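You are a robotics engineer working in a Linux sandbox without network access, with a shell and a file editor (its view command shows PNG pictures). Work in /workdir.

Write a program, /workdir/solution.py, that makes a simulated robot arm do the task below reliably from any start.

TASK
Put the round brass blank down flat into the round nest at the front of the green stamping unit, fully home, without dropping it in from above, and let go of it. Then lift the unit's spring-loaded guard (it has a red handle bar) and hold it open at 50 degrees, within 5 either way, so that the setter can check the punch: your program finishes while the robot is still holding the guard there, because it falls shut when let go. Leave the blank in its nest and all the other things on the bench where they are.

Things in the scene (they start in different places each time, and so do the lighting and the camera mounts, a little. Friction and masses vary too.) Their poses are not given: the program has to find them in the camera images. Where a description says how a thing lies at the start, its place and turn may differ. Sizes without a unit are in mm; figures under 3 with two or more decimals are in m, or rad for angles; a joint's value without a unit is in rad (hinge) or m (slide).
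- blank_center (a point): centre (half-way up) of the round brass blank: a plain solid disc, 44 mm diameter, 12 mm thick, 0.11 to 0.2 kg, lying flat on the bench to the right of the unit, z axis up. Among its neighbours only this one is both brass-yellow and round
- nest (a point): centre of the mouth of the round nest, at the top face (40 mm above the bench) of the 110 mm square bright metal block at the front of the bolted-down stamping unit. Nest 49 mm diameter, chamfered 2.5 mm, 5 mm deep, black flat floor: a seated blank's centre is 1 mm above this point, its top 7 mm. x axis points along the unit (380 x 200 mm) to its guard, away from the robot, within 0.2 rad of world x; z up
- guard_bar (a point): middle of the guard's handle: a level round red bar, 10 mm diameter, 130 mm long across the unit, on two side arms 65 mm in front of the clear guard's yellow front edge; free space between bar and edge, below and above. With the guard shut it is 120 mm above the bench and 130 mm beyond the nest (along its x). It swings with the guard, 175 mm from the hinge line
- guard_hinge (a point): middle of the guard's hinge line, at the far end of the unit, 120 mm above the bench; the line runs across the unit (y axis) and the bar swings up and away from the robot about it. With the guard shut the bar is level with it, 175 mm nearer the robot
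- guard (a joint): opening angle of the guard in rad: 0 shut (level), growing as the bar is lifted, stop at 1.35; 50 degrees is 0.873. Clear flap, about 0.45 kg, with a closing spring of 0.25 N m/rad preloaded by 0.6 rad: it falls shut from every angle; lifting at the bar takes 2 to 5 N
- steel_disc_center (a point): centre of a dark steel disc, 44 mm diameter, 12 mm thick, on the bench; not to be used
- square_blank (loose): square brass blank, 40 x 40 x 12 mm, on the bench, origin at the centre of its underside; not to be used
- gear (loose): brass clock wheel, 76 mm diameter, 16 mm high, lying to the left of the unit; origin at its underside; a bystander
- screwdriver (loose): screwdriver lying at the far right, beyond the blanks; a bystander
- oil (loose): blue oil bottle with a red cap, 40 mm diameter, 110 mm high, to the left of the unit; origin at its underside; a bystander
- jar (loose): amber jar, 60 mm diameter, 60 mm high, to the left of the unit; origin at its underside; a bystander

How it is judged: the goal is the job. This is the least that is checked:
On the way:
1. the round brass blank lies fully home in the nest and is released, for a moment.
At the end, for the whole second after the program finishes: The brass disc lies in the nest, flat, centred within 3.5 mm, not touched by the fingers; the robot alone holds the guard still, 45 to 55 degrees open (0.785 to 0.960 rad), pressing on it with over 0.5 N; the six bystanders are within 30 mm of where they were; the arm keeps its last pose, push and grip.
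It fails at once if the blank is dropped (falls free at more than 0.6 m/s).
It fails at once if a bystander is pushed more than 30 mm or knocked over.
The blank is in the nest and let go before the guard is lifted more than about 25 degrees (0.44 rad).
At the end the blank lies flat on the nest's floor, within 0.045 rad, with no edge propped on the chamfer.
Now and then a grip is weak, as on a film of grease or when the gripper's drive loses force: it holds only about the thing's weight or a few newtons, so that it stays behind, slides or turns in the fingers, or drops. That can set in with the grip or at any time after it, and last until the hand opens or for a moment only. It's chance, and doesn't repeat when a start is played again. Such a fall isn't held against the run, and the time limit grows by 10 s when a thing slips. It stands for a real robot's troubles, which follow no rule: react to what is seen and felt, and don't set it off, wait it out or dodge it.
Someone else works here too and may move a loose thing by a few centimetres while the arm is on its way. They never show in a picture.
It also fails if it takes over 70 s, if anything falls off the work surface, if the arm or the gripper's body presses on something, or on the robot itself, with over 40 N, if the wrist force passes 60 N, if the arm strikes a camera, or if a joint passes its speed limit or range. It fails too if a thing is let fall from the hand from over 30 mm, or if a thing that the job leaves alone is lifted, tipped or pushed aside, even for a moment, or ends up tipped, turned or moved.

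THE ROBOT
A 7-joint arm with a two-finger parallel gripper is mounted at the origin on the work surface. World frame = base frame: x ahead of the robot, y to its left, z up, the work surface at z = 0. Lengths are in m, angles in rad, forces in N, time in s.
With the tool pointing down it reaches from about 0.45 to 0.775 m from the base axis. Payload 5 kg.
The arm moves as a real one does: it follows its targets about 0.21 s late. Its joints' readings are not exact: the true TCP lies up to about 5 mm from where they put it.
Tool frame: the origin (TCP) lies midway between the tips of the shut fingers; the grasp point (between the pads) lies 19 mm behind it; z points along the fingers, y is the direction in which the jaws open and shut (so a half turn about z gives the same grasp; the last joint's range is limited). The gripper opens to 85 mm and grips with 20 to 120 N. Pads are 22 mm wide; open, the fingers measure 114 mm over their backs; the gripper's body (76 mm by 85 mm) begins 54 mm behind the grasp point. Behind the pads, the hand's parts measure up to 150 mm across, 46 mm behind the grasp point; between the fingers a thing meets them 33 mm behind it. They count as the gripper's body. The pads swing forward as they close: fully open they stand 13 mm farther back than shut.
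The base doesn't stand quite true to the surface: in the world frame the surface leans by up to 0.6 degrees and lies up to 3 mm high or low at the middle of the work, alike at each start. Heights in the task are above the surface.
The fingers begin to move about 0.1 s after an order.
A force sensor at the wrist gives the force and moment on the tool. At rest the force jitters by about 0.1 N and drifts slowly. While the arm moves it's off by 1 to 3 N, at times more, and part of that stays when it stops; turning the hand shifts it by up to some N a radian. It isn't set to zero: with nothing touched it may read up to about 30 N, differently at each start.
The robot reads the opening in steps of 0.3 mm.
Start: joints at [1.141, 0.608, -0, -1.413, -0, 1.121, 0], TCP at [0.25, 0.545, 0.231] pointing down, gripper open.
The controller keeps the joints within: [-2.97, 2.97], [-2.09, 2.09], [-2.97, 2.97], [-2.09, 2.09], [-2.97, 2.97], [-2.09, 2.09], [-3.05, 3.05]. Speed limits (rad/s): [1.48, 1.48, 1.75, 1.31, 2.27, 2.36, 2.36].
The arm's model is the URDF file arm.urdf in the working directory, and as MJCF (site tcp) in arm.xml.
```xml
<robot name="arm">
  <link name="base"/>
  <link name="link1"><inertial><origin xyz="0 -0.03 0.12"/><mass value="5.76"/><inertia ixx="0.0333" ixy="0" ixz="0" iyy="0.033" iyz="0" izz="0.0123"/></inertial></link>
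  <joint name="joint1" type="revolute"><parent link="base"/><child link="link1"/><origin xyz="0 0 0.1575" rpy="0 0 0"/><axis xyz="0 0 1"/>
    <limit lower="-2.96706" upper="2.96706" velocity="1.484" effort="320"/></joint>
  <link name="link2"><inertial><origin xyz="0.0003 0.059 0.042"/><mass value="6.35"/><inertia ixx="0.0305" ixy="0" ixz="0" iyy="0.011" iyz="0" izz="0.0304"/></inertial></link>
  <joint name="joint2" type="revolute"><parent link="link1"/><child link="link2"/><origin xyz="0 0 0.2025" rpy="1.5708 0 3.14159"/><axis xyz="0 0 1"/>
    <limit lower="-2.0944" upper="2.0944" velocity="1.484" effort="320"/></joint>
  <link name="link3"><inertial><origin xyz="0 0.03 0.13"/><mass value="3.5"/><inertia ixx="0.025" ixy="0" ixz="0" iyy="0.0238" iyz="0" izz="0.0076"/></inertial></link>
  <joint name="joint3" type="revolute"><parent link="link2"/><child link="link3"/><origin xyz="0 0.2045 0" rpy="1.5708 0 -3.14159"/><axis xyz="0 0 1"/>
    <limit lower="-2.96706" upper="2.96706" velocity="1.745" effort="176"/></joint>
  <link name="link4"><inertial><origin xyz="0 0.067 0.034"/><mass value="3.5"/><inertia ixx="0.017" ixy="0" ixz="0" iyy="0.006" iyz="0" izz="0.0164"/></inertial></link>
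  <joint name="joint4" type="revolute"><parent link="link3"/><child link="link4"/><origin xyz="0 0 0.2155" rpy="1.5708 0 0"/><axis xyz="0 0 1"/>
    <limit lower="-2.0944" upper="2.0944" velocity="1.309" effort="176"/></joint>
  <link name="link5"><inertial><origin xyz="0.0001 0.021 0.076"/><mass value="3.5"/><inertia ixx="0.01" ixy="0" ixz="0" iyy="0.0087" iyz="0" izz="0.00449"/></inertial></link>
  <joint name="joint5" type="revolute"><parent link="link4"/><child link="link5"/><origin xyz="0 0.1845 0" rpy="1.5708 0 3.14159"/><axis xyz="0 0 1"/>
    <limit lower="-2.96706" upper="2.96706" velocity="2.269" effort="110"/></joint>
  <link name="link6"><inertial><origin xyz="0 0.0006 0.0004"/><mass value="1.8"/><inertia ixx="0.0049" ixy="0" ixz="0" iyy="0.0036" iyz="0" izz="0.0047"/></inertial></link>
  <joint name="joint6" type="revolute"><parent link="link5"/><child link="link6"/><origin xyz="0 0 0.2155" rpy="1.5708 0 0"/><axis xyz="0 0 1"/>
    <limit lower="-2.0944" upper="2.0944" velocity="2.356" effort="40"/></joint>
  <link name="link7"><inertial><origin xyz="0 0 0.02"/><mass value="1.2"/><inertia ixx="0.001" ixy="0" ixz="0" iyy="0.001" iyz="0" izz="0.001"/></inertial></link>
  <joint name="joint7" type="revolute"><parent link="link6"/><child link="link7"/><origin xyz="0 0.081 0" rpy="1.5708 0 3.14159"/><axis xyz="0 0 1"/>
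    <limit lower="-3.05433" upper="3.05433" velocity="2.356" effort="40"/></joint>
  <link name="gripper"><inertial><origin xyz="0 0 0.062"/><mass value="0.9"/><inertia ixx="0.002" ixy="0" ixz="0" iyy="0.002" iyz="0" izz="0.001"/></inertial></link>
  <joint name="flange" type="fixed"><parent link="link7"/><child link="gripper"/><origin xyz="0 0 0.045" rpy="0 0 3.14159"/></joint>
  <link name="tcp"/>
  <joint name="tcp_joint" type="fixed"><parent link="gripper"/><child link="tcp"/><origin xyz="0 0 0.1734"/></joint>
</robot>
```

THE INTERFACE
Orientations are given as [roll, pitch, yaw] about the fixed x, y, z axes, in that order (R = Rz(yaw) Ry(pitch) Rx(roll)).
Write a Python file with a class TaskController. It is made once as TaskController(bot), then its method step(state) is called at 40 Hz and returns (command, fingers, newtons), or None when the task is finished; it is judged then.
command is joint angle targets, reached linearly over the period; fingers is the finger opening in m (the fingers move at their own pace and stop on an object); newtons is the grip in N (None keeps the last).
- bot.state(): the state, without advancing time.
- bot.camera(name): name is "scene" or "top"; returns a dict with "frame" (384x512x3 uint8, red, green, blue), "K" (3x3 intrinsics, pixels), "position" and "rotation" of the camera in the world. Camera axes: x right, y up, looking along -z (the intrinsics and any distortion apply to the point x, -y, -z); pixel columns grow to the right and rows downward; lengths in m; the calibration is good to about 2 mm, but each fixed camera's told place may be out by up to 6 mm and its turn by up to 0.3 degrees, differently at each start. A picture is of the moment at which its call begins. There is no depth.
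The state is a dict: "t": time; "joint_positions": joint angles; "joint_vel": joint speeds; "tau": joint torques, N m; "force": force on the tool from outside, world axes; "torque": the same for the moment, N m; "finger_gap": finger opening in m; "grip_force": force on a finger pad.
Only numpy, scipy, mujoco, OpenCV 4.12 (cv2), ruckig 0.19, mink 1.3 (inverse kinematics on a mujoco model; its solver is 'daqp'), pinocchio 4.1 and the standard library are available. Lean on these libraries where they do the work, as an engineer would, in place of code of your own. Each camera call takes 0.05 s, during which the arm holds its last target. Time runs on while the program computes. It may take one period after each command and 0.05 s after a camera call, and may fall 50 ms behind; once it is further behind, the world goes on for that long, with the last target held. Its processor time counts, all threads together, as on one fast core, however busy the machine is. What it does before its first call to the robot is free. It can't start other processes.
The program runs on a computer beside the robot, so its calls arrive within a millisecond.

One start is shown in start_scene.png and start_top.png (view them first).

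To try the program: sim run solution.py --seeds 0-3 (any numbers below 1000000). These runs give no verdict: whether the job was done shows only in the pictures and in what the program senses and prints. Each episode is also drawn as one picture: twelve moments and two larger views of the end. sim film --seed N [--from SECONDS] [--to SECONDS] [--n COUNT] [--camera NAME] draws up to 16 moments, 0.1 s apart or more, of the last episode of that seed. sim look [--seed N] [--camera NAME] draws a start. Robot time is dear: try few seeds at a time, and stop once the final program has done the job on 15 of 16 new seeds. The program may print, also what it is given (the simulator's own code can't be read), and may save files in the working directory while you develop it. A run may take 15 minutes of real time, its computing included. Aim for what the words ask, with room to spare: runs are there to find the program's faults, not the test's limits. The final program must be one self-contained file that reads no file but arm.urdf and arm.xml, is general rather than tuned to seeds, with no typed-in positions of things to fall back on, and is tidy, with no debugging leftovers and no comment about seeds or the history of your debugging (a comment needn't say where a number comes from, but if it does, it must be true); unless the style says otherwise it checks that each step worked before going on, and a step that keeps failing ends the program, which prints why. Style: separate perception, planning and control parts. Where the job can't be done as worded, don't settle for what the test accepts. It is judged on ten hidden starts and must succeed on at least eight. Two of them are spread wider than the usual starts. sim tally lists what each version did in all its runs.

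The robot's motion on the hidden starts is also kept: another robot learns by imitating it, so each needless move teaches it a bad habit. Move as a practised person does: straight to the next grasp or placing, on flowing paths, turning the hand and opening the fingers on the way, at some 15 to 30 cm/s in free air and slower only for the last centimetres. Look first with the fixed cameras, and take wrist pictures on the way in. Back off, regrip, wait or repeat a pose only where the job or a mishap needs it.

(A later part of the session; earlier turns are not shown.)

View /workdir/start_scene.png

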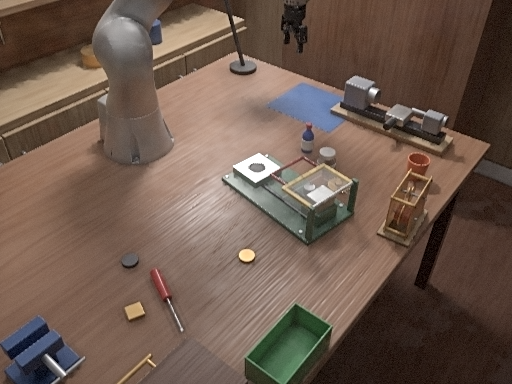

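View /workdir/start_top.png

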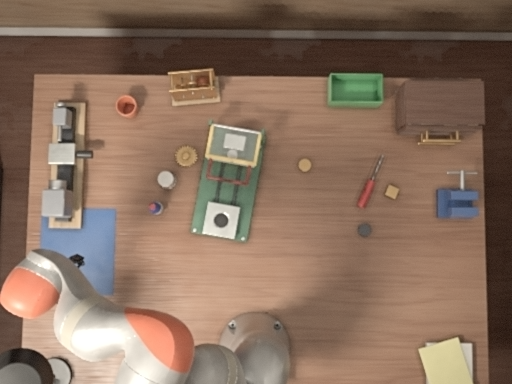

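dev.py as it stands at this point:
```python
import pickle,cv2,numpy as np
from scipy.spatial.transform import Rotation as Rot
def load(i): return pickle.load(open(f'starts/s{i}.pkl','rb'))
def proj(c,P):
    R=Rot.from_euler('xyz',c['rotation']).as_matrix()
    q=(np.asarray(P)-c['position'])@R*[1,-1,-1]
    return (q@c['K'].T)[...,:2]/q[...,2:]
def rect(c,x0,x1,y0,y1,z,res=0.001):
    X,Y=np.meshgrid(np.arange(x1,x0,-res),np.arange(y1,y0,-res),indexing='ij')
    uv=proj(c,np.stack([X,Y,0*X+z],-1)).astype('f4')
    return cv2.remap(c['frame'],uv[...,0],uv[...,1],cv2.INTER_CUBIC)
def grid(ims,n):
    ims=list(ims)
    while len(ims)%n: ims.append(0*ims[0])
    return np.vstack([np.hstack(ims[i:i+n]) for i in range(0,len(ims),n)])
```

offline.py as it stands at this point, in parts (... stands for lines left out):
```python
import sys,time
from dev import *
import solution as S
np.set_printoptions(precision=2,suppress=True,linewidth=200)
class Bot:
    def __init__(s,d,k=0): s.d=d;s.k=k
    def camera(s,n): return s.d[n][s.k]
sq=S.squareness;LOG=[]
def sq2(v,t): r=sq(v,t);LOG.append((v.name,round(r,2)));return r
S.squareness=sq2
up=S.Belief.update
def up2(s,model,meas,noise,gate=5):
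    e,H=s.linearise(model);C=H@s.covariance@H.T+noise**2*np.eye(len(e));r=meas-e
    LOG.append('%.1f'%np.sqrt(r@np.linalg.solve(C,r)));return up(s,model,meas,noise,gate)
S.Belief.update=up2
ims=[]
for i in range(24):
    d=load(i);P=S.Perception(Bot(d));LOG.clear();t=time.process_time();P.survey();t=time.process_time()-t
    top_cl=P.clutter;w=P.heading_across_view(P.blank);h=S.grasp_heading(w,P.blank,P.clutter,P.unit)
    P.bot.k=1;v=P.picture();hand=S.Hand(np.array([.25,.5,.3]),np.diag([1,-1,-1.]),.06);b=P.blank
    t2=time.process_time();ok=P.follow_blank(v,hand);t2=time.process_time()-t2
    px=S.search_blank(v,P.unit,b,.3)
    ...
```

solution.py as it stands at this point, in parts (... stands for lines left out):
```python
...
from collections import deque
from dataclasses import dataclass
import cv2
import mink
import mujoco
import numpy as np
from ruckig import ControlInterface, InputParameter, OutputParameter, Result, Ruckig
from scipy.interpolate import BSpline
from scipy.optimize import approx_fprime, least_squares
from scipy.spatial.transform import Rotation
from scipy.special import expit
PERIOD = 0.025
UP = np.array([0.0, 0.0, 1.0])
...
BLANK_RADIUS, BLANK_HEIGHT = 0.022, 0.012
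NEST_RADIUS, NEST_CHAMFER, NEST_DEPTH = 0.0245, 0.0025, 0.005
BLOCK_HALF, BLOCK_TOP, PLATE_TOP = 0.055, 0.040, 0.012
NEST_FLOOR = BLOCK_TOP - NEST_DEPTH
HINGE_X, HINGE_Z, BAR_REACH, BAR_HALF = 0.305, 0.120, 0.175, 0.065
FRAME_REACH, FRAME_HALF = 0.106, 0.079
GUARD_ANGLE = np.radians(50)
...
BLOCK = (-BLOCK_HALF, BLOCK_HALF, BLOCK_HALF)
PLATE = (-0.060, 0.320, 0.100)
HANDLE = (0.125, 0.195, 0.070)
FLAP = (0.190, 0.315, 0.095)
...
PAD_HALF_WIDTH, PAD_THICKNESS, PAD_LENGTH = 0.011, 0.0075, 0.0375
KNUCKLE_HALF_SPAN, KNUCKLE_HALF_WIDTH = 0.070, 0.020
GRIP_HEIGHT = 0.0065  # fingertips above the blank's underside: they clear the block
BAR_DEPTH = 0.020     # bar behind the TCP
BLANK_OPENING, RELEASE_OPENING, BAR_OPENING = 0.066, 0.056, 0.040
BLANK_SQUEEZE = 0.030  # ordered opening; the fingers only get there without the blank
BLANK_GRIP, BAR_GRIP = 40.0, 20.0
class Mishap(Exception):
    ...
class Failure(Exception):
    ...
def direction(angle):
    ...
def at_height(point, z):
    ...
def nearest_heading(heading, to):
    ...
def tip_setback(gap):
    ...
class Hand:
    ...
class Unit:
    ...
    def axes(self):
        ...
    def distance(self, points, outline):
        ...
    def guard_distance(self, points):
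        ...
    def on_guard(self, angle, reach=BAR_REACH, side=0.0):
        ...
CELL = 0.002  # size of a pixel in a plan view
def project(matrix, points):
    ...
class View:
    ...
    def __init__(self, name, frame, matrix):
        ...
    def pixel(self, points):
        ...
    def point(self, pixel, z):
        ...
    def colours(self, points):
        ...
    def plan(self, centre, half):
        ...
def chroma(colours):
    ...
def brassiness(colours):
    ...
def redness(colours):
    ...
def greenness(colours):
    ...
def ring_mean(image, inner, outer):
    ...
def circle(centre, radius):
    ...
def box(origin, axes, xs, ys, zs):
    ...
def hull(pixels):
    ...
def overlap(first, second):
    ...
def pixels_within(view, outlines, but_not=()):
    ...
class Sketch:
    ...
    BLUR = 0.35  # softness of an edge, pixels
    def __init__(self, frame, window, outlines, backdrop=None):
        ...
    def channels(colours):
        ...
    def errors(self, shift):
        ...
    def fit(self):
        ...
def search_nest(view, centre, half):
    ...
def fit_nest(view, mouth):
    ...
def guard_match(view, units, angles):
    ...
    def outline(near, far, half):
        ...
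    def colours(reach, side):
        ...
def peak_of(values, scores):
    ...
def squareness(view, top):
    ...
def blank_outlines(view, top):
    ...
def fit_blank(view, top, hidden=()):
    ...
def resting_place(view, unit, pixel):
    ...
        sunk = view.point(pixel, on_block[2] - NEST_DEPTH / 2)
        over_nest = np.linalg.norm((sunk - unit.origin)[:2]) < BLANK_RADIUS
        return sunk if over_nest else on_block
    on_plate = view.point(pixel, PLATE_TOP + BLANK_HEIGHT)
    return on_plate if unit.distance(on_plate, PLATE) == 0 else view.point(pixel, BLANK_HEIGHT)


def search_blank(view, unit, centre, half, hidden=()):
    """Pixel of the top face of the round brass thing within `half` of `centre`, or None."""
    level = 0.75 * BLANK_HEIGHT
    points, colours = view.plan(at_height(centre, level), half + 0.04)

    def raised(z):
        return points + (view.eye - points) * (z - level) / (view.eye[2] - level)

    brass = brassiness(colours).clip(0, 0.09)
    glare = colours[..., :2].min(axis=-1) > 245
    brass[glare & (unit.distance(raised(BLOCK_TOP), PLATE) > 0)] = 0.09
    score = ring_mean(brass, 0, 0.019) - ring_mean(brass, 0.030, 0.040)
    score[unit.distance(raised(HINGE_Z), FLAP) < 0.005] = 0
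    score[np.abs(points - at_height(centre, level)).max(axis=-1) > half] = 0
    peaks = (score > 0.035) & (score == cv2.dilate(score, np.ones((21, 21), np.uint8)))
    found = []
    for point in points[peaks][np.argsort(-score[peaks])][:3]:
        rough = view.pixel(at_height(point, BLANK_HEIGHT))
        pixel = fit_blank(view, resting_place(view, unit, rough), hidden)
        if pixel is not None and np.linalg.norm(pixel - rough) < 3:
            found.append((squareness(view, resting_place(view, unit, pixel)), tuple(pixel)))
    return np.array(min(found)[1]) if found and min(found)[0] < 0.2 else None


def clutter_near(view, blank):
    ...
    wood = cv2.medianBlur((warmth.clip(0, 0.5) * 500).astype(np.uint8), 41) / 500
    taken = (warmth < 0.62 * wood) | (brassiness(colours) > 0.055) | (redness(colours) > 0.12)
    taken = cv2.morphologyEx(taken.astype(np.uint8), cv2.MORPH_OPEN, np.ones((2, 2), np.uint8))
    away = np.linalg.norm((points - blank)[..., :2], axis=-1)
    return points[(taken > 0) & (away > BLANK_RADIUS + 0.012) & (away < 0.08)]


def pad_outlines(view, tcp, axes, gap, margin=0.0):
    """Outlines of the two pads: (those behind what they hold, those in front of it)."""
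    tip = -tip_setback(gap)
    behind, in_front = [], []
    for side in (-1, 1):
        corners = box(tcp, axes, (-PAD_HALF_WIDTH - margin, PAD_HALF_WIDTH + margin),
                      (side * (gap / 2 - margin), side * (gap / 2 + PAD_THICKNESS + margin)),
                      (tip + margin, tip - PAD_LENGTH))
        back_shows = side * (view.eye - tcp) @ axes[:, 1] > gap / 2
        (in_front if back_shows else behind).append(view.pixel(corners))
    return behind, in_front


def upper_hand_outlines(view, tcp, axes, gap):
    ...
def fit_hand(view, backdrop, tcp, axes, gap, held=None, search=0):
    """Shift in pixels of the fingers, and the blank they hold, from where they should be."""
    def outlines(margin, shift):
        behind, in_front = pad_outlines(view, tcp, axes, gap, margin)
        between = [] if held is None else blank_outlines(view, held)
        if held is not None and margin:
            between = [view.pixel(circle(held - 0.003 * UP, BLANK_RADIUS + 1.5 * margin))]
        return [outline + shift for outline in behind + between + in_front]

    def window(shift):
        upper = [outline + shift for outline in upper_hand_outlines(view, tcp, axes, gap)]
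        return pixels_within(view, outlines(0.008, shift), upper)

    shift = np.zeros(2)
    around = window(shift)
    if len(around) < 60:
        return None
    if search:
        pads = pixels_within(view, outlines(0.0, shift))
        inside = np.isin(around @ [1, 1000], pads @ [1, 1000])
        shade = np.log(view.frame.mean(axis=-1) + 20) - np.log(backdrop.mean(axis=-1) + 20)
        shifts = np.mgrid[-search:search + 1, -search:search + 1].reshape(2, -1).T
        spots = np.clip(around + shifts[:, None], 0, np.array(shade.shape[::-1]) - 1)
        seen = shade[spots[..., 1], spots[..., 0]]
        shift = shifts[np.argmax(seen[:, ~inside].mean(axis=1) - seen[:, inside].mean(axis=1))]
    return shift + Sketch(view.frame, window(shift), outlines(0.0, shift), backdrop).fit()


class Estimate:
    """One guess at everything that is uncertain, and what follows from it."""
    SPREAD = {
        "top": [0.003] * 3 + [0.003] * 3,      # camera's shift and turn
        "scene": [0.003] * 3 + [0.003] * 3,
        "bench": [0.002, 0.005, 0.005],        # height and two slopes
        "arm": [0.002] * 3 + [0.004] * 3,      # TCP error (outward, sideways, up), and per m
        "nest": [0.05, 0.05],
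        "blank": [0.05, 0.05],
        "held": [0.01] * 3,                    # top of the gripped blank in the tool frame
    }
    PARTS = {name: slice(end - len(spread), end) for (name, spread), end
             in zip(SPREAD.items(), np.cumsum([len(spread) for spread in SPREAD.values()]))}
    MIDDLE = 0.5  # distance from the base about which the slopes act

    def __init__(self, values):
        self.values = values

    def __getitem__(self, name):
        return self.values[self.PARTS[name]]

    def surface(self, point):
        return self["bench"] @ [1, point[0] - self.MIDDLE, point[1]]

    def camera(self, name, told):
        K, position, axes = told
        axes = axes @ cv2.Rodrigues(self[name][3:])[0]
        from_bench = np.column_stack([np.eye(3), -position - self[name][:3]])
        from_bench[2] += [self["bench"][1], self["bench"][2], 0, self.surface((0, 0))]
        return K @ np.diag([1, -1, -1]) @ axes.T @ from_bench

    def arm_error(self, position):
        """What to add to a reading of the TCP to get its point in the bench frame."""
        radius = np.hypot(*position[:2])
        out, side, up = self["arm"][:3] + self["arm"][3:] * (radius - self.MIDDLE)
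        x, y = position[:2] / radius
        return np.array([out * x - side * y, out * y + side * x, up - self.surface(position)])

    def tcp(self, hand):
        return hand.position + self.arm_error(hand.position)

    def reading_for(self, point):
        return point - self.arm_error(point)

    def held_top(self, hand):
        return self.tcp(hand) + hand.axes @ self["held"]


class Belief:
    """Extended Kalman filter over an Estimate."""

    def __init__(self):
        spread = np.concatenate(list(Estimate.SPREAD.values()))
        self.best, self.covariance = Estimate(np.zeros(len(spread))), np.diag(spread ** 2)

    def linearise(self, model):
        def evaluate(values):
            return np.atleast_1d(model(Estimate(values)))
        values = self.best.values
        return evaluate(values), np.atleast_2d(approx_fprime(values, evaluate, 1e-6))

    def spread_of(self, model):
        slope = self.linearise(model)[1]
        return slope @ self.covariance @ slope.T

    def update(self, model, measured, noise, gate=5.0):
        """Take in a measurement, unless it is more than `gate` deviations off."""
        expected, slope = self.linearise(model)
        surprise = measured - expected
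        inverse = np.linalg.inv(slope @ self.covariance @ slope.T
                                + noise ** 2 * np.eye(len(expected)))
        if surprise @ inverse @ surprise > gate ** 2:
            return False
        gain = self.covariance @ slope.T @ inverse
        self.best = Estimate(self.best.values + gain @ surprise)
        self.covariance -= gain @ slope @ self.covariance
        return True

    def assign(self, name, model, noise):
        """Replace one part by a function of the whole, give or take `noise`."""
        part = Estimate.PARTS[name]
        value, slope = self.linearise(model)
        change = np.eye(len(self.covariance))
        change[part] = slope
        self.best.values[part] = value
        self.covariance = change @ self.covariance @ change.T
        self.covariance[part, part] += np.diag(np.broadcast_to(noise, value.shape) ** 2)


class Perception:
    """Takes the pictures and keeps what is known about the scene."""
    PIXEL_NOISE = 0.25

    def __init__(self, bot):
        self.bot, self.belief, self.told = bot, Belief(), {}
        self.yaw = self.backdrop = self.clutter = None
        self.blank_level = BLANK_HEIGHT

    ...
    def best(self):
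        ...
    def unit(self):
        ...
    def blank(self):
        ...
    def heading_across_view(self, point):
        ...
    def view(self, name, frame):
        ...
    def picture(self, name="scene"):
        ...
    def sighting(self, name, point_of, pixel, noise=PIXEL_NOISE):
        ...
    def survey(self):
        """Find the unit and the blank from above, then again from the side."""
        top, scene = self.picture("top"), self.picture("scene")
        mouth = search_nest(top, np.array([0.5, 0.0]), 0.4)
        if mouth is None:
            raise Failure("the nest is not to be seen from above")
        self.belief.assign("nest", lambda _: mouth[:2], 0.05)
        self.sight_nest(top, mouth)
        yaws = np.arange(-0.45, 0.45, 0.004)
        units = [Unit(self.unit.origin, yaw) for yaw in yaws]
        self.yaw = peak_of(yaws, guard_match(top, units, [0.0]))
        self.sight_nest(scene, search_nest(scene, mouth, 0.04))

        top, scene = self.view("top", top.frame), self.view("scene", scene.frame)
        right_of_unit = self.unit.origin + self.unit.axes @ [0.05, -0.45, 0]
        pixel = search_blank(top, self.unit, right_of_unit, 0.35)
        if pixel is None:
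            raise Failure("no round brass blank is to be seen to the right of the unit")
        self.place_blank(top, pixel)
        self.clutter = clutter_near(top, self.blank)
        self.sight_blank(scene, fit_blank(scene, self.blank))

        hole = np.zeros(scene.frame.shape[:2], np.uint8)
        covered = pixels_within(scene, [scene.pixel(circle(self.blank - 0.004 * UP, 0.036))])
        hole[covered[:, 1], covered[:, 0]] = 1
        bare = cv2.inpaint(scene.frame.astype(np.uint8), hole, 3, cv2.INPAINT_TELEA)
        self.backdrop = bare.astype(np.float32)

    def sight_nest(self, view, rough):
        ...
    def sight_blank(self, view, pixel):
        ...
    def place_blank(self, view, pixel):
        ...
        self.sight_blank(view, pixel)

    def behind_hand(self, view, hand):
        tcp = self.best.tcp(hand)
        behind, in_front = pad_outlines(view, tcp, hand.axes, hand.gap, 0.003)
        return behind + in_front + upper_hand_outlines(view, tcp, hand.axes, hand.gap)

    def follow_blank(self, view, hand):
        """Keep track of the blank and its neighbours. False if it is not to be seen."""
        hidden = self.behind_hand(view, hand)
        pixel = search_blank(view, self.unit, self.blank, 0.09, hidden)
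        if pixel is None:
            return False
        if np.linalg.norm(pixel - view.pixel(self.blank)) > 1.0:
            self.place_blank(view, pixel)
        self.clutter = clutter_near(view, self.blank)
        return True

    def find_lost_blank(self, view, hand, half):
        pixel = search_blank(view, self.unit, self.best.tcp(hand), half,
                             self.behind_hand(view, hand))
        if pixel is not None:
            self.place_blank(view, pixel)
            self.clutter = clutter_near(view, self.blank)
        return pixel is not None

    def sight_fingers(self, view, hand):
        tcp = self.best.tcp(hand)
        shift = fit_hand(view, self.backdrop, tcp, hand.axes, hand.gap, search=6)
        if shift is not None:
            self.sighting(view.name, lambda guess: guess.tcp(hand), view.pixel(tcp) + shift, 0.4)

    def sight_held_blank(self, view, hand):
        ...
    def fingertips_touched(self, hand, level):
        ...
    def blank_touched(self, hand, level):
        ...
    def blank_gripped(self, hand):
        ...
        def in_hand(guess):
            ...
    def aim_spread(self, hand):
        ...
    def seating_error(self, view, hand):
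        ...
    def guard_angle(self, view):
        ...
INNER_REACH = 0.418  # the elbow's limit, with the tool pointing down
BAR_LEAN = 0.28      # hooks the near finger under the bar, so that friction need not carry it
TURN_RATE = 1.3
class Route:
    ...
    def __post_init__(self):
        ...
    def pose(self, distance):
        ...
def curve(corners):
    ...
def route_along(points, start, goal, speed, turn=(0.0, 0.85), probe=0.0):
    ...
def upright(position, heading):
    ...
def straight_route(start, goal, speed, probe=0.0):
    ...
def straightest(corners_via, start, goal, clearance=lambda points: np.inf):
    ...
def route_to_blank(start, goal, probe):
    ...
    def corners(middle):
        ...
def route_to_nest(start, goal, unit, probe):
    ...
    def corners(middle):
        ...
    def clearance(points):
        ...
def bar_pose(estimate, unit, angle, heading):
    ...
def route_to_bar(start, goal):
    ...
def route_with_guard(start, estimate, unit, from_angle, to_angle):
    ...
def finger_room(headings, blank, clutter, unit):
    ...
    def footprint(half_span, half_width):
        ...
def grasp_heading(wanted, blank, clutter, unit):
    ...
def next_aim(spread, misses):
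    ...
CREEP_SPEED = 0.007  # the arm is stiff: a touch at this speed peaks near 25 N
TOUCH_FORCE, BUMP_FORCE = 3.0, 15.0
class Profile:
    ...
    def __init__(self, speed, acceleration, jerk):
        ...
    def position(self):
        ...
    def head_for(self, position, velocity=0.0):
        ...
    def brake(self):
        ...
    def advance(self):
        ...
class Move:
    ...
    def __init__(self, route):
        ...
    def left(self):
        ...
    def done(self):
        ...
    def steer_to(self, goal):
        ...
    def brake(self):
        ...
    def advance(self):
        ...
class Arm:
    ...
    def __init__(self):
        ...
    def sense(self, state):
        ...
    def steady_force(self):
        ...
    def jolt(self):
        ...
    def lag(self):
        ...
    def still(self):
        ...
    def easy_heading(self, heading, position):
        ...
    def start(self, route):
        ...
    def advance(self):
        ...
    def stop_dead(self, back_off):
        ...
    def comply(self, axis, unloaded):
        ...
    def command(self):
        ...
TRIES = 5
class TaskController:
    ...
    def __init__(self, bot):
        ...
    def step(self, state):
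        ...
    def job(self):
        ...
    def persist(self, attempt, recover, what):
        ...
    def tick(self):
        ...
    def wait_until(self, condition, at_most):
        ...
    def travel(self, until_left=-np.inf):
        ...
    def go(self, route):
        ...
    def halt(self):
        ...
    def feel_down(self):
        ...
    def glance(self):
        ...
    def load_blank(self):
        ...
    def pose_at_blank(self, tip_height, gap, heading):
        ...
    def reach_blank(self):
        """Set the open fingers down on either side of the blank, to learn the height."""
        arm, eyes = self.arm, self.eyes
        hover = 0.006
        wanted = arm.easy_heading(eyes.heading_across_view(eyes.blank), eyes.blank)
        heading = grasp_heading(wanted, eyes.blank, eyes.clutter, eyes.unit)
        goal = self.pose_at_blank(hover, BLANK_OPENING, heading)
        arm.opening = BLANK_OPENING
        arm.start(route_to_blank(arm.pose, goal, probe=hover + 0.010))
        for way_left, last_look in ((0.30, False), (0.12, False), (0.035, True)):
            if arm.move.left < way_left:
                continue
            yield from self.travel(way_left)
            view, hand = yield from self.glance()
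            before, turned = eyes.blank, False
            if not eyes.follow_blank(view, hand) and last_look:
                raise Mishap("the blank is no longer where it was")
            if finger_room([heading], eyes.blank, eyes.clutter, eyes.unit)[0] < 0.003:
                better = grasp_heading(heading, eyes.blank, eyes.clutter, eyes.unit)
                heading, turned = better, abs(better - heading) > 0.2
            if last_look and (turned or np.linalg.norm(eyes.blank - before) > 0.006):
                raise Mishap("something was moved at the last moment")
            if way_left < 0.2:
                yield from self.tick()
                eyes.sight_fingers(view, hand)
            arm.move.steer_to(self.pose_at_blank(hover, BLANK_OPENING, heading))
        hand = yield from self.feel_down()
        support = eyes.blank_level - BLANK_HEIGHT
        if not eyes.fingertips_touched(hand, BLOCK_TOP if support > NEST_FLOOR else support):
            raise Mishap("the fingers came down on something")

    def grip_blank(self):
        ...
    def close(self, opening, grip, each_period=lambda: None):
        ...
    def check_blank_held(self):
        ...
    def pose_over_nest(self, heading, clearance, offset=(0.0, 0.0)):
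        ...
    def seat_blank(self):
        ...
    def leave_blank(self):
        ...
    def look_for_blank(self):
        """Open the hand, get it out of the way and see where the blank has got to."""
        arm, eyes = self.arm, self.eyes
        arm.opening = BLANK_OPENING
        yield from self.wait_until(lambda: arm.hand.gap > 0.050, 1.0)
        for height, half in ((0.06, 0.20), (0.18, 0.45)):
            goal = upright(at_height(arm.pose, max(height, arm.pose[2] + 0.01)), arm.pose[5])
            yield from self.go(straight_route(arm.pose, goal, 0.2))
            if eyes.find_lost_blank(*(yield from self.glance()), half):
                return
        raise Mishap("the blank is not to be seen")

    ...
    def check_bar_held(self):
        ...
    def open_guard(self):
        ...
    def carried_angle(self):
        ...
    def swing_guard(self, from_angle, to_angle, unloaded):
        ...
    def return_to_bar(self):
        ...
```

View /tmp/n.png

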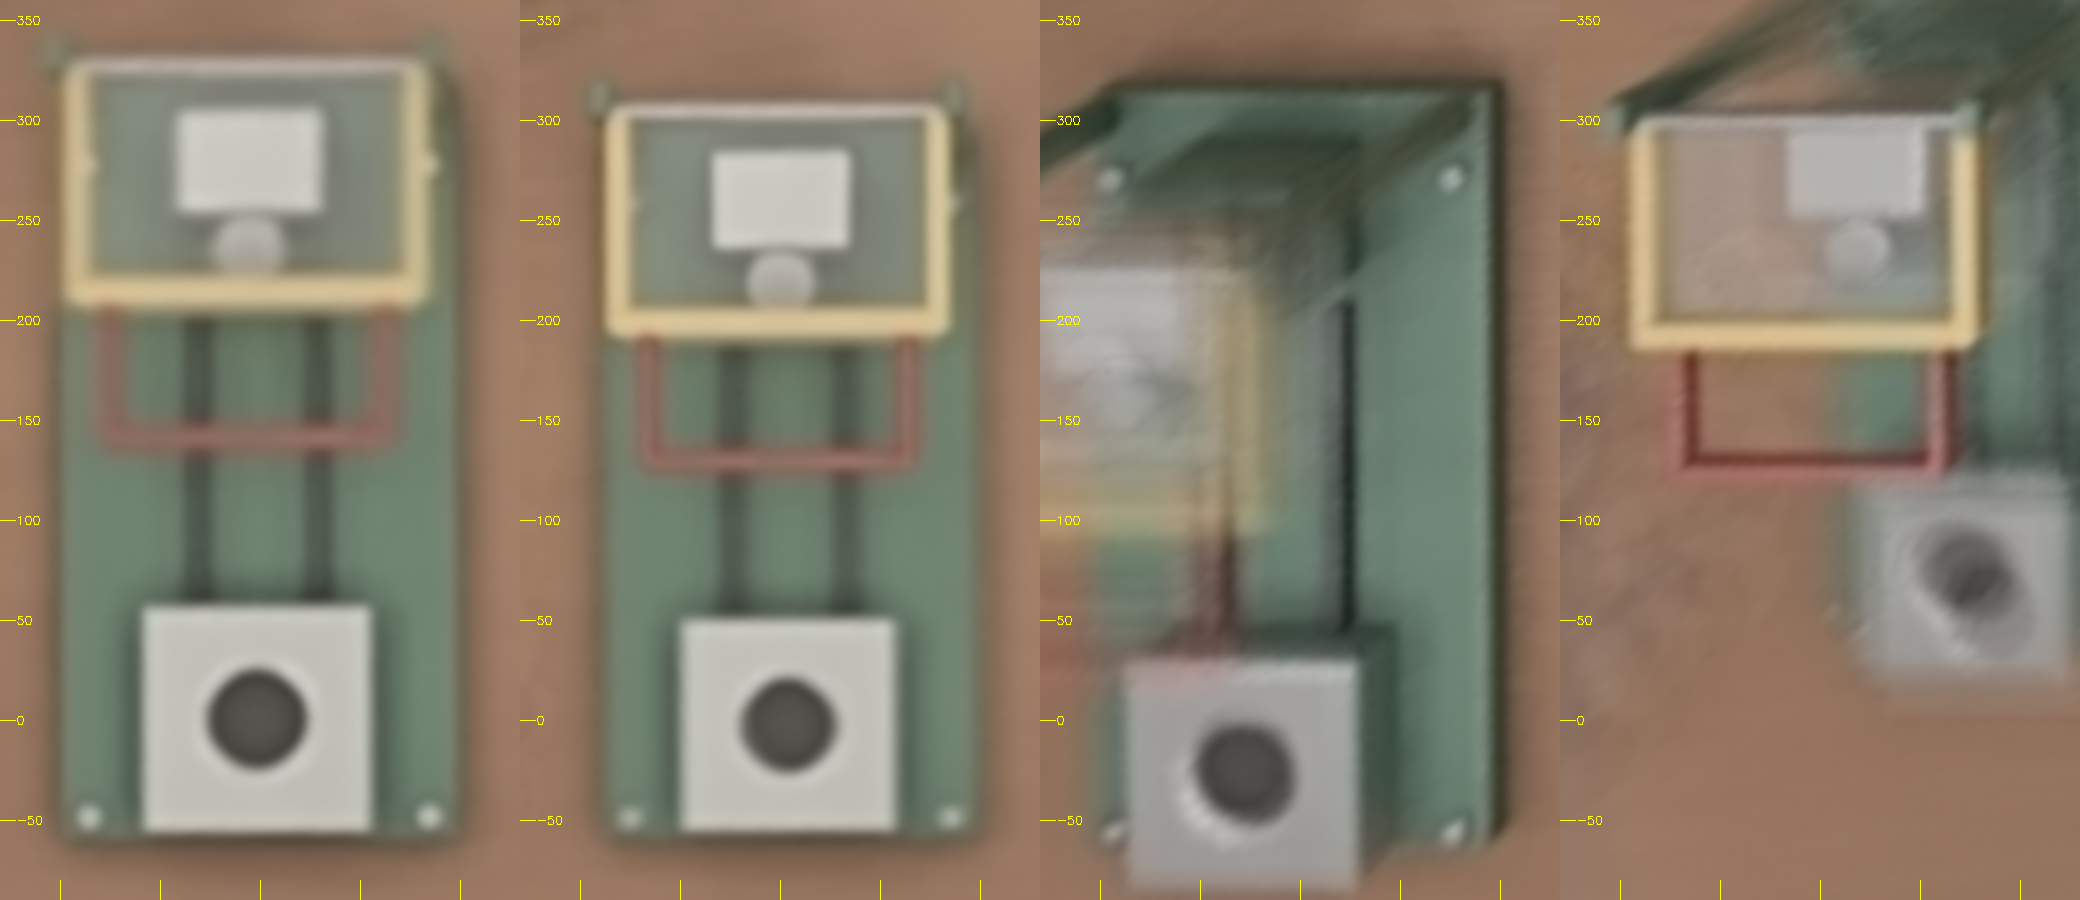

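```bash
cd /workdir; cat > /tmp/t.py <<'E'
import sys;sys.path.insert(0,'.')
from dev import *
import solution as S
class Bot:
    def __init__(s,d,k=0): s.d=d;s.k=k
    def camera(s,n): return s.d[n][s.k]
ims=[]
for i in range(24):
    P=S.Perception(Bot(load(i)))
    try:P.survey()
    except S.Failure as e: print(i,e)
    v=P.picture('top');pts,col=v.plan(P.unit.origin+P.unit.axes@[.05,-.45,.009],.39)
    b=S.brassiness(col).clip(0,.09);sc=S.ring_mean(b,0,.019)-S.ring_mean(b,.03,.04)
    pk=(sc>.02)&(sc==cv2.dilate(sc,np.ones((21,21),'u1')))
    print(i,[(p[:2].round(2).tolist(),round(float(s),3)) for p,s in zip(pts[pk],sc[pk])])
    if i in(17,9,7): ims+=[col[...,::-1].astype('u1'),cv2.cvtColor((b*2500).astype('u1'),cv2.COLOR_GRAY2BGR)]
cv2.imwrite('/tmp/n.png',grid(ims,2))
E
python /tmp/t.py
```

View /tmp/n.png

```text
0 [([0.03, -0.68], 0.036), ([0.49, -0.47], 0.056), ([0.53, -0.24], 0.056), ([0.66, 0.02], 0.027), ([0.72, -0.64], 0.024), ([0.72, -0.6], 0.034), ([0.73, -0.7], 0.033), ([0.74, -0.05], 0.036)]
1 [([0.51, -0.25], 0.041), ([0.66, -0.2], 0.043), ([0.66, -0.0], 0.041), ([0.73, -0.69], 0.021), ([0.84, -0.4], 0.032), ([0.84, -0.31], 0.03), ([0.85, -0.26], 0.034), ([0.9, -0.25], 0.027), ([0.91, -0.45], 0.022)]
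2 [([0.03, -0.68], 0.034), ([0.34, -0.37], 0.04), ([0.54, -0.17], 0.044), ([0.65, 0.07], 0.026), ([0.66, 0.01], 0.025), ([0.73, -0.59], 0.032), ([0.73, -0.71], 0.023), ([0.73, -0.0], 0.034)]
3 [([0.43, -0.23], 0.041), ([0.43, -0.31], 0.041), ([0.65, -0.06], 0.022), ([0.72, -0.65], 0.022), ([0.73, -0.6], 0.032), ([0.73, -0.7], 0.029), ([0.84, -0.37], 0.034), ([0.84, -0.29], 0.036)]
4 [([0.36, -0.23], 0.049), ([0.49, -0.28], 0.043), ([0.66, 0.04], 0.025), ([0.67, -0.01], 0.023), ([0.71, -0.69], 0.026), ([0.71, -0.6], 0.027), ([0.74, -0.03], 0.026)]
5 [([0.43, -0.31], 0.048), ([0.59, -0.27], 0.045), ([0.67, 0.08], 0.024), ([0.72, -0.67], 0.023), ([0.72, -0.6], 0.027), ([0.75, 0.06], 0.03), ([0.86, -0.44], 0.022), ([0.86, -0.26], 0.022)]
6 [([0.43, -0.39], 0.045), ([0.52, -0.19], 0.039), ([0.64, -0.02], 0.021), ([0.72, -0.03], 0.028), ([0.72, -0.6], 0.023), ([0.84, -0.41], 0.024), ([0.84, -0.32], 0.021), ([0.84, -0.27], 0.025)]
7 [([0.38, -0.2], 0.053), ([0.44, -0.29], 0.053), ([0.68, -0.03], 0.023), ([0.72, -0.64], 0.029), ([0.73, -0.59], 0.037), ([0.73, -0.69], 0.036), ([0.75, -0.04], 0.032), ([0.85, -0.41], 0.043), ([0.85, -0.35], 0.034), ([0.85, -0.27], 0.045)]
8 [([0.38, -0.25], 0.047), ([0.44, -0.17], 0.05), ([0.68, 0.06], 0.025), ([0.72, -0.68], 0.028), ([0.72, -0.6], 0.033), ([0.76, 0.06], 0.023), ([0.84, -0.4], 0.029), ([0.85, -0.27], 0.028), ([0.88, -0.46], 0.023), ([0.91, -0.25], 0.028)]
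9 [([0.38, -0.31], 0.05), ([0.41, -0.23], 0.05), ([0.66, 0.0], 0.021), ([0.72, -0.64], 0.024), ([0.72, -0.59], 0.026), ([0.73, -0.69], 0.03), ([0.74, 0.0], 0.03), ([0.84, -0.33], 0.03), ([0.84, -0.41], 0.031), ([0.85, -0.26], 0.029), ([0.91, -0.24], 0.024), ([0.91, -0.45], 0.024)]
10 [([0.39, -0.33], 0.05), ([0.62, -0.29], 0.05), ([0.69, -0.01], 0.026), ([0.72, -0.59], 0.03), ([0.73, -0.69], 0.03), ([0.77, -0.03], 0.034), ([0.86, -0.42], 0.031), ([0.86, -0.26], 0.028)]
11 [([0.39, -0.47], 0.043), ([0.46, -0.29], 0.047), ([0.6, 0.07], 0.024), ([0.6, 0.01], 0.022), ([0.68, -0.01], 0.021), ([0.71, -0.68], 0.022), ([0.71, -0.6], 0.029)]
12 [([-0.0, -0.57], 0.022), ([0.45, -0.29], 0.043), ([0.52, -0.32], 0.047), ([0.58, 0.13], 0.026), ([0.73, -0.59], 0.024)]
13 [([0.46, -0.27], 0.049), ([0.48, -0.47], 0.05), ([0.72, -0.67], 0.024), ([0.73, -0.59], 0.03), ([0.75, 0.06], 0.024), ([0.85, -0.41], 0.027), ([0.85, -0.31], 0.025), ([0.85, -0.27], 0.028)]
14 [([0.35, -0.37], 0.045), ([0.61, -0.34], 0.039), ([0.72, -0.64], 0.027), ([0.72, -0.6], 0.029), ([0.72, -0.68], 0.027), ([0.84, -0.32], 0.027), ([0.84, -0.4], 0.031), ([0.85, -0.26], 0.026), ([0.9, -0.25], 0.021)]
15 [([0.54, -0.16], 0.04), ([0.59, -0.27], 0.037), ([0.65, 0.15], 0.024), ([0.65, 0.12], 0.02), ([0.73, -0.59], 0.032), ([0.73, 0.09], 0.021)]
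16 [([0.46, -0.17], 0.054), ([0.46, -0.31], 0.052), ([0.66, -0.01], 0.025), ([0.72, -0.59], 0.038), ([0.73, -0.69], 0.034), ([0.74, -0.02], 0.031), ([0.86, -0.43], 0.04), ([0.86, -0.26], 0.041)]
17 no round brass blank is to be seen to the right of the unit
17 [([0.48, -0.33], 0.035), ([0.59, -0.27], 0.035), ([0.69, -0.06], 0.024), ([0.72, -0.59], 0.022), ([0.76, -0.06], 0.028), ([0.83, -0.4], 0.025), ([0.83, -0.35], 0.025), ([0.84, -0.26], 0.02)]
18 [([0.04, -0.68], 0.025), ([0.44, -0.4], 0.047), ([0.6, -0.32], 0.041), ([0.64, -0.13], 0.024), ([0.64, -0.06], 0.024), ([0.71, -0.14], 0.028), ([0.73, -0.69], 0.023), ([0.73, -0.59], 0.025)]
19 [([0.41, -0.35], 0.042), ([0.55, -0.24], 0.044), ([0.67, -0.01], 0.023), ([0.72, -0.68], 0.025), ([0.73, -0.59], 0.03), ([0.75, -0.08], 0.023)]
20 [([0.51, -0.38], 0.038), ([0.51, -0.27], 0.037), ([0.67, 0.03], 0.021), ([0.72, -0.68], 0.021), ([0.72, -0.6], 0.025), ([0.76, 0.03], 0.021), ([0.84, -0.32], 0.025), ([0.84, -0.36], 0.026), ([0.85, -0.26], 0.028), ([0.9, -0.25], 0.021)]
21 [([0.46, -0.31], 0.047), ([0.47, -0.51], 0.05), ([0.72, -0.65], 0.024), ([0.73, -0.59], 0.028), ([0.75, -0.01], 0.026)]
22 [([0.47, -0.42], 0.057), ([0.58, -0.38], 0.056), ([0.71, -0.64], 0.026), ([0.72, -0.59], 0.037), ([0.72, -0.69], 0.035), ([0.76, 0.03], 0.024), ([0.83, -0.41], 0.041), ([0.83, -0.34], 0.038), ([0.84, -0.27], 0.037), ([0.89, -0.25], 0.023), ([0.92, -0.45], 0.022)]
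23 [([0.04, -0.68], 0.02), ([0.48, -0.34], 0.043), ([0.56, -0.23], 0.038), ([0.65, -0.03], 0.024), ([0.66, -0.08], 0.021), ([0.72, -0.65], 0.028), ([0.72, -0.6], 0.038), ([0.73, -0.7], 0.032), ([0.74, -0.1], 0.024)]
```

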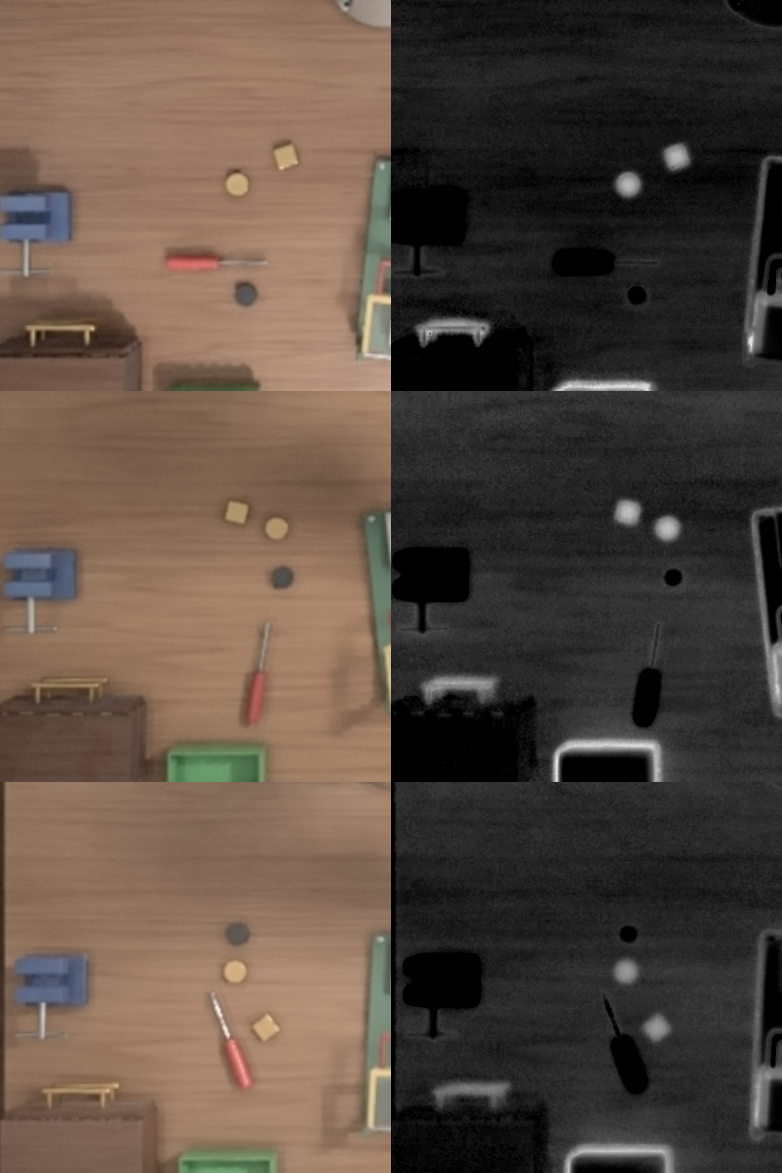

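```bash
cd /workdir; python - <<'E'
s=open('solution.py').read()
a=s.index("def search_blank(");b=s.index("def pad_outlines")
s=s[:a]+'''def brass_blobs(view, unit, centre, half, hidden=()):
    """Top faces of the blank-sized brass things near `centre`: (squareness, pixel), round first."""
    level = 0.75 * BLANK_HEIGHT
    points, colours = view.plan(at_height(centre, level), half + 0.04)

    def raised(z):
        return points + (view.eye - points) * (z - level) / (view.eye[2] - level)

    brass = brassiness(colours).clip(0, 0.09)
    glare = colours[..., :2].min(axis=-1) > 245
    brass[glare & (unit.distance(raised(BLOCK_TOP), PLATE) > 0)] = 0.09
    brass = ring_mean(brass, 0, 0.012)
    # A blob stands out against both its sides in every direction; a line does not.
    steps = [np.round(direction(angle)[:2] * 0.038 / CELL).astype(int)
             for angle in np.linspace(0, np.pi, 8, endpoint=False)]
    sides = [np.roll(brass, step, (0, 1)) + np.roll(brass, -step, (0, 1)) for step in steps]
    score = ring_mean(brass - np.max(sides, axis=0) / 2, 0, 0.012)
    score[unit.distance(raised(HINGE_Z), FLAP) < 0.005] = 0
    score[np.abs(points - at_height(centre, level)).max(axis=-1) > half] = 0
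    peaks = (score > 0.016) & (score == cv2.dilate(score, np.ones((21, 21), np.uint8)))
    blobs = []
    for point in points[peaks][np.argsort(-score[peaks])][:3]:
        rough = view.pixel(at_height(point, BLANK_HEIGHT))
        pixel = fit_blank(view, resting_place(view, unit, rough), hidden)
        if pixel is not None and np.linalg.norm(pixel - rough) < 3:
            blobs.append((squareness(view, resting_place(view, unit, pixel)), pixel))
    return sorted(blobs, key=lambda blob: blob[0])


def clutter_near(view, blank):
    """Points of the bench around the blank where something grey, brass or red shows."""
    points, colours = view.plan(at_height(blank, 0.008), 0.11)
    r, _, b = chroma(colours)
    warmth = (r - b).clip(0, 0.5)
    wood = cv2.medianBlur((warmth * 500).astype(np.uint8), 41) / 500
    brass, red = brassiness(colours), redness(colours)
    taken = (warmth < 0.7 * wood) | (brass > np.median(brass) + 0.025) | (red > np.median(red) + 0.07)
    taken = cv2.morphologyEx(taken.astype(np.uint8), cv2.MORPH_OPEN, np.ones((2, 2), np.uint8))
    away = np.linalg.norm((points - blank)[..., :2], axis=-1)
    return points[(taken > 0) & (away > BLANK_RADIUS + 0.012) & (away < 0.08)]


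'''+s[b:]
s=s.replace('''        pixel = search_blank(top, self.unit, right_of_unit, 0.35)
        if pixel is None:
            raise Failure("no round brass blank is to be seen to the right of the unit")
        self.place_blank(top, pixel)
        self.clutter = clutter_near(top, self.blank)
''','''        blobs = brass_blobs(top, self.unit, right_of_unit, 0.35)
        if not blobs or blobs[0][0] > self.ROUND_ENOUGH:
            raise Failure("no round brass blank is to be seen to the right of the unit")
        self.place_blank(top, blobs[0][1])
        self.other_brass = [top.point(pixel, BLANK_HEIGHT) for _, pixel in blobs[1:]]
        self.clutter = clutter_near(top, self.blank)
''')
a=s.index("    def follow_blank(");b=s.index("    def sight_fingers")
s=s[:a]+'''    def find_blank(self, view, hand, centre, half):
        """Look for the blank and its neighbours anew. False if it is not to be seen."""
        for ripple, pixel in brass_blobs(view, self.unit, centre, half,
                                         self.behind_hand(view, hand)):
            if ripple > self.ROUND_ENOUGH or any(
                    np.linalg.norm(view.pixel(other) - pixel) < 3 for other in self.other_brass):
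                continue
            if np.linalg.norm(pixel - view.pixel(self.blank)) > 1.0:
                self.place_blank(view, pixel)
            self.clutter = clutter_near(view, self.blank)
            return True
        return False

'''+s[b:]
s=s.replace("    PIXEL_NOISE = 0.25\n","    PIXEL_NOISE = 0.25\n    ROUND_ENOUGH = 0.27\n")
s=s.replace("self.yaw = self.backdrop = self.clutter = None","self.yaw = self.backdrop = self.clutter = self.other_brass = None")
s=s.replace("eyes.follow_blank(view, hand)","eyes.find_blank(view, hand, before, 0.08)")
s=s.replace("            if eyes.find_lost_blank(*(yield from self.glance()), half):","            view, hand = yield from self.glance()\n            if eyes.find_blank(view, hand, hand.position, half):")
open('solution.py','w').write(s)
o=open('offline.py').read()
o=o.replace("P.follow_blank(v,hand)","P.find_blank(v,hand,b,.08)").replace("S.search_blank(v,P.unit,b,.3)","S.brass_blobs(v,P.unit,b,.3)[0][1]").replace("LOG.append((v.name,round(r,2)))","LOG.append('%s%.2f'%(v.name[0],r))")
open('offline.py','w').write(o)
E
OMP_NUM_THREADS=1 python offline.py
```

View /tmp/n.png

```text
0 239 16 ms [459.29  92.01] -0.198 [ 526.02 -238.7    12.  ] True [0.   0.07] guard -1.4 turn 0 [16.74] 0.0 0.9 t0.02 t0.36 t0.47 0.0 1.1 s0.03 s0.48 s0.03
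1 274 17 ms [420.23  43.26] 0.175 [ 509.81 -246.11   12.  ] True [0.01 0.08] guard -1.2 turn 0 [55.04] 0.0 1.3 t0.39 t0.05 0.0 1.2 s0.03 s0.42 s0.03
2 253 16 ms [447.2  133.45] -0.173 [ 538.16 -168.56   12.  ] True [0.02 0.02] guard -0.8 turn 0 [120.93] 0.0 1.0 t0.03 t0.47 t0.20 0.0 0.3 s0.09 s0.09 s0.48
3 266 22 ms [420.96  22.72] 0.033 [ 430.58 -305.99   12.  ] True [ 0.1  -0.01] guard -1.6 turn 0 [19.32] 0.0 0.3 t0.41 t0.03 t0.69 0.0 1.0 s0.05 s0.21 s0.05 s0.21
4 250 11 ms [454.58 105.34] -0.167 [ 359.67 -227.15   12.  ] True [-0.08  0.04] guard -1.5 turn 0 [244.86] 0.0 0.6 t0.07 t0.35 0.0 1.4 s0.08 s0.08 s0.48
5 197 12 ms [459.63 166.69] -0.091 [ 593.03 -267.79   12.  ] True [0.06 0.04] guard -1.7 turn 0 [25.15] 0.0 0.5 t0.45 t0.06 t0.49 0.0 1.1 s0.03 s0.67 s0.03
6 214 14 ms [419.08  71.74] -0.043 [ 519.55 -192.89   12.  ] True [0.02 0.03] guard -1.0 turn 0 [109.96] 0.0 0.6 t0.37 t0.01 t0.05 0.0 0.4 s0.13 s0.56 s0.13
7 213 13 ms [457.64  73.99] -0.107 [ 437.41 -294.22   12.  ] True [0.01 0.  ] guard -1.2 turn 0 [243.82] 0.0 0.8 t0.03 t0.51 0.0 0.2 s0.09 s0.09 s0.48
8 221 13 ms [441.33 115.24] 0.120 [ 444.31 -165.54   12.  ] True [0.1  0.05] guard -1.5 turn 0 [32.72] 0.0 1.5 t0.05 t0.44 0.0 0.9 s0.02 s0.22 s0.02 s0.22
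9 209 14 ms [426.69  54.49] 0.105 [ 407.81 -224.86   12.  ] True [-0.02  0.05] guard -1.3 turn 0 [16.17] 0.0 1.1 t0.04 t0.36 0.0 0.5 s0.47 s0.09 s0.47 s0.09
10 218 14 ms [479.46 101.17] -0.141 [ 623.12 -289.34   12.  ] True [-0.01  0.05] guard -1.2 turn 0 [54.71] 0.0 0.9 t0.01 t0.41 t0.43 0.0 1.0 s0.01 s0.45 s0.01
11 229 16 ms [397.22 129.37] -0.182 [ 384.91 -466.75   12.  ] True [0.01 0.03] guard -1.9 turn 0 [431.03] 0.0 0.8 t0.44 t0.05 0.0 0.7 s0.05 s0.52 s0.05
12 201 17 ms [379.41 216.39] -0.120 [ 452.05 -295.09   12.  ] True [0.05 0.02] guard -1.1 turn 0 [36.71] 0.0 1.6 t0.40 t0.03 0.0 0.4 s0.52 s0.11 s0.52 s0.11
13 254 15 ms [453.2  170.05] -0.103 [ 458.22 -264.5    12.  ] True [ 0.02 -0.04] guard -1.4 turn 0 [292.43] 0.0 1.5 t0.40 t0.04 t0.32 0.0 0.6 s0.07 s0.64 s0.07 s0.19
14 249 13 ms [422.3  117.33] 0.154 [ 615.52 -337.7    12.  ] True [-0.05  0.02] guard -0.8 turn 0 [325.4] 0.0 0.8 t0.46 t0.03 0.0 0.8 s0.04 s0.20 s0.04
15 207 13 ms [445.85 215.81] -0.174 [ 539.44 -159.25   12.  ] True [-0.    0.01] guard -1.0 turn 0 [190.62] 0.0 0.3 t0.01 t0.37 0.0 0.3 s0.09 s0.34 s0.09
16 242 12 ms [439.41  80.89] -0.048 [ 463.75 -315.58   12.  ] True [0.1  0.06] guard -1.2 turn 0 [21.34] 0.0 1.7 t0.37 t0.01 0.0 1.4 s0.02 s0.02 s0.53
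17 238 16 ms [466.71  41.89] -0.059 [ 478.79 -330.09   12.  ] True [0.03 0.06] guard -1.6 turn 0 [25.98] 0.0 1.2 t0.50 t0.04 0.0 1.1 s0.05 s0.05 s0.47 s0.25
18 220 11 ms [429.88  -2.77] -0.166 [ 442.3 -395.8   12. ] True [-0.01  0.05] guard -1.4 turn 0 [242.32] 0.0 0.6 t0.02 t0.43 0.0 1.0 s0.03 s0.03 s0.49
19 251 15 ms [466.87  53.43] -0.163 [ 408.15 -349.21   12.  ] True [67.6   2.87] guard -1.0 turn 0 [285.93] 0.0 1.4 t0.39 t0.02 0.0 0.6 s0.12 s0.12 s0.02
20 279 16 ms [448.02 111.04] 0.020 [ 506.86 -265.96   12.  ] True [0.01 0.01] guard -2.1 turn 0 [242.47] 0.0 0.9 t0.41 t0.01 0.0 0.6 s0.02 s0.02 s0.66
21 215 13 ms [465.29 126.56] -0.167 [ 465.25 -506.3    12.  ] True [0.05 0.03] guard -0.7 turn 0 [464.19] 0.0 1.5 t0.01 t0.45 t0.25 0.0 0.5 s0.01 s0.01 s0.60
22 221 13 ms [450.66  88.95] 0.058 [ 580.25 -379.53   12.  ] True [ 0.07 -0.  ] guard -1.4 turn 0 [31.82] 0.0 0.3 t0.01 t0.40 t0.21 0.0 0.7 s0.06 s0.06 s0.60 s0.20
23 225 13 ms [449.27  32.58] -0.153 [ 476.15 -343.03   12.  ] True [0.05 0.06] guard -0.5 turn 0 [34.16] 0.0 0.5 t0.02 t0.32 t0.59 0.0 1.1 s0.20 s0.20 s0.31 s0.22
```

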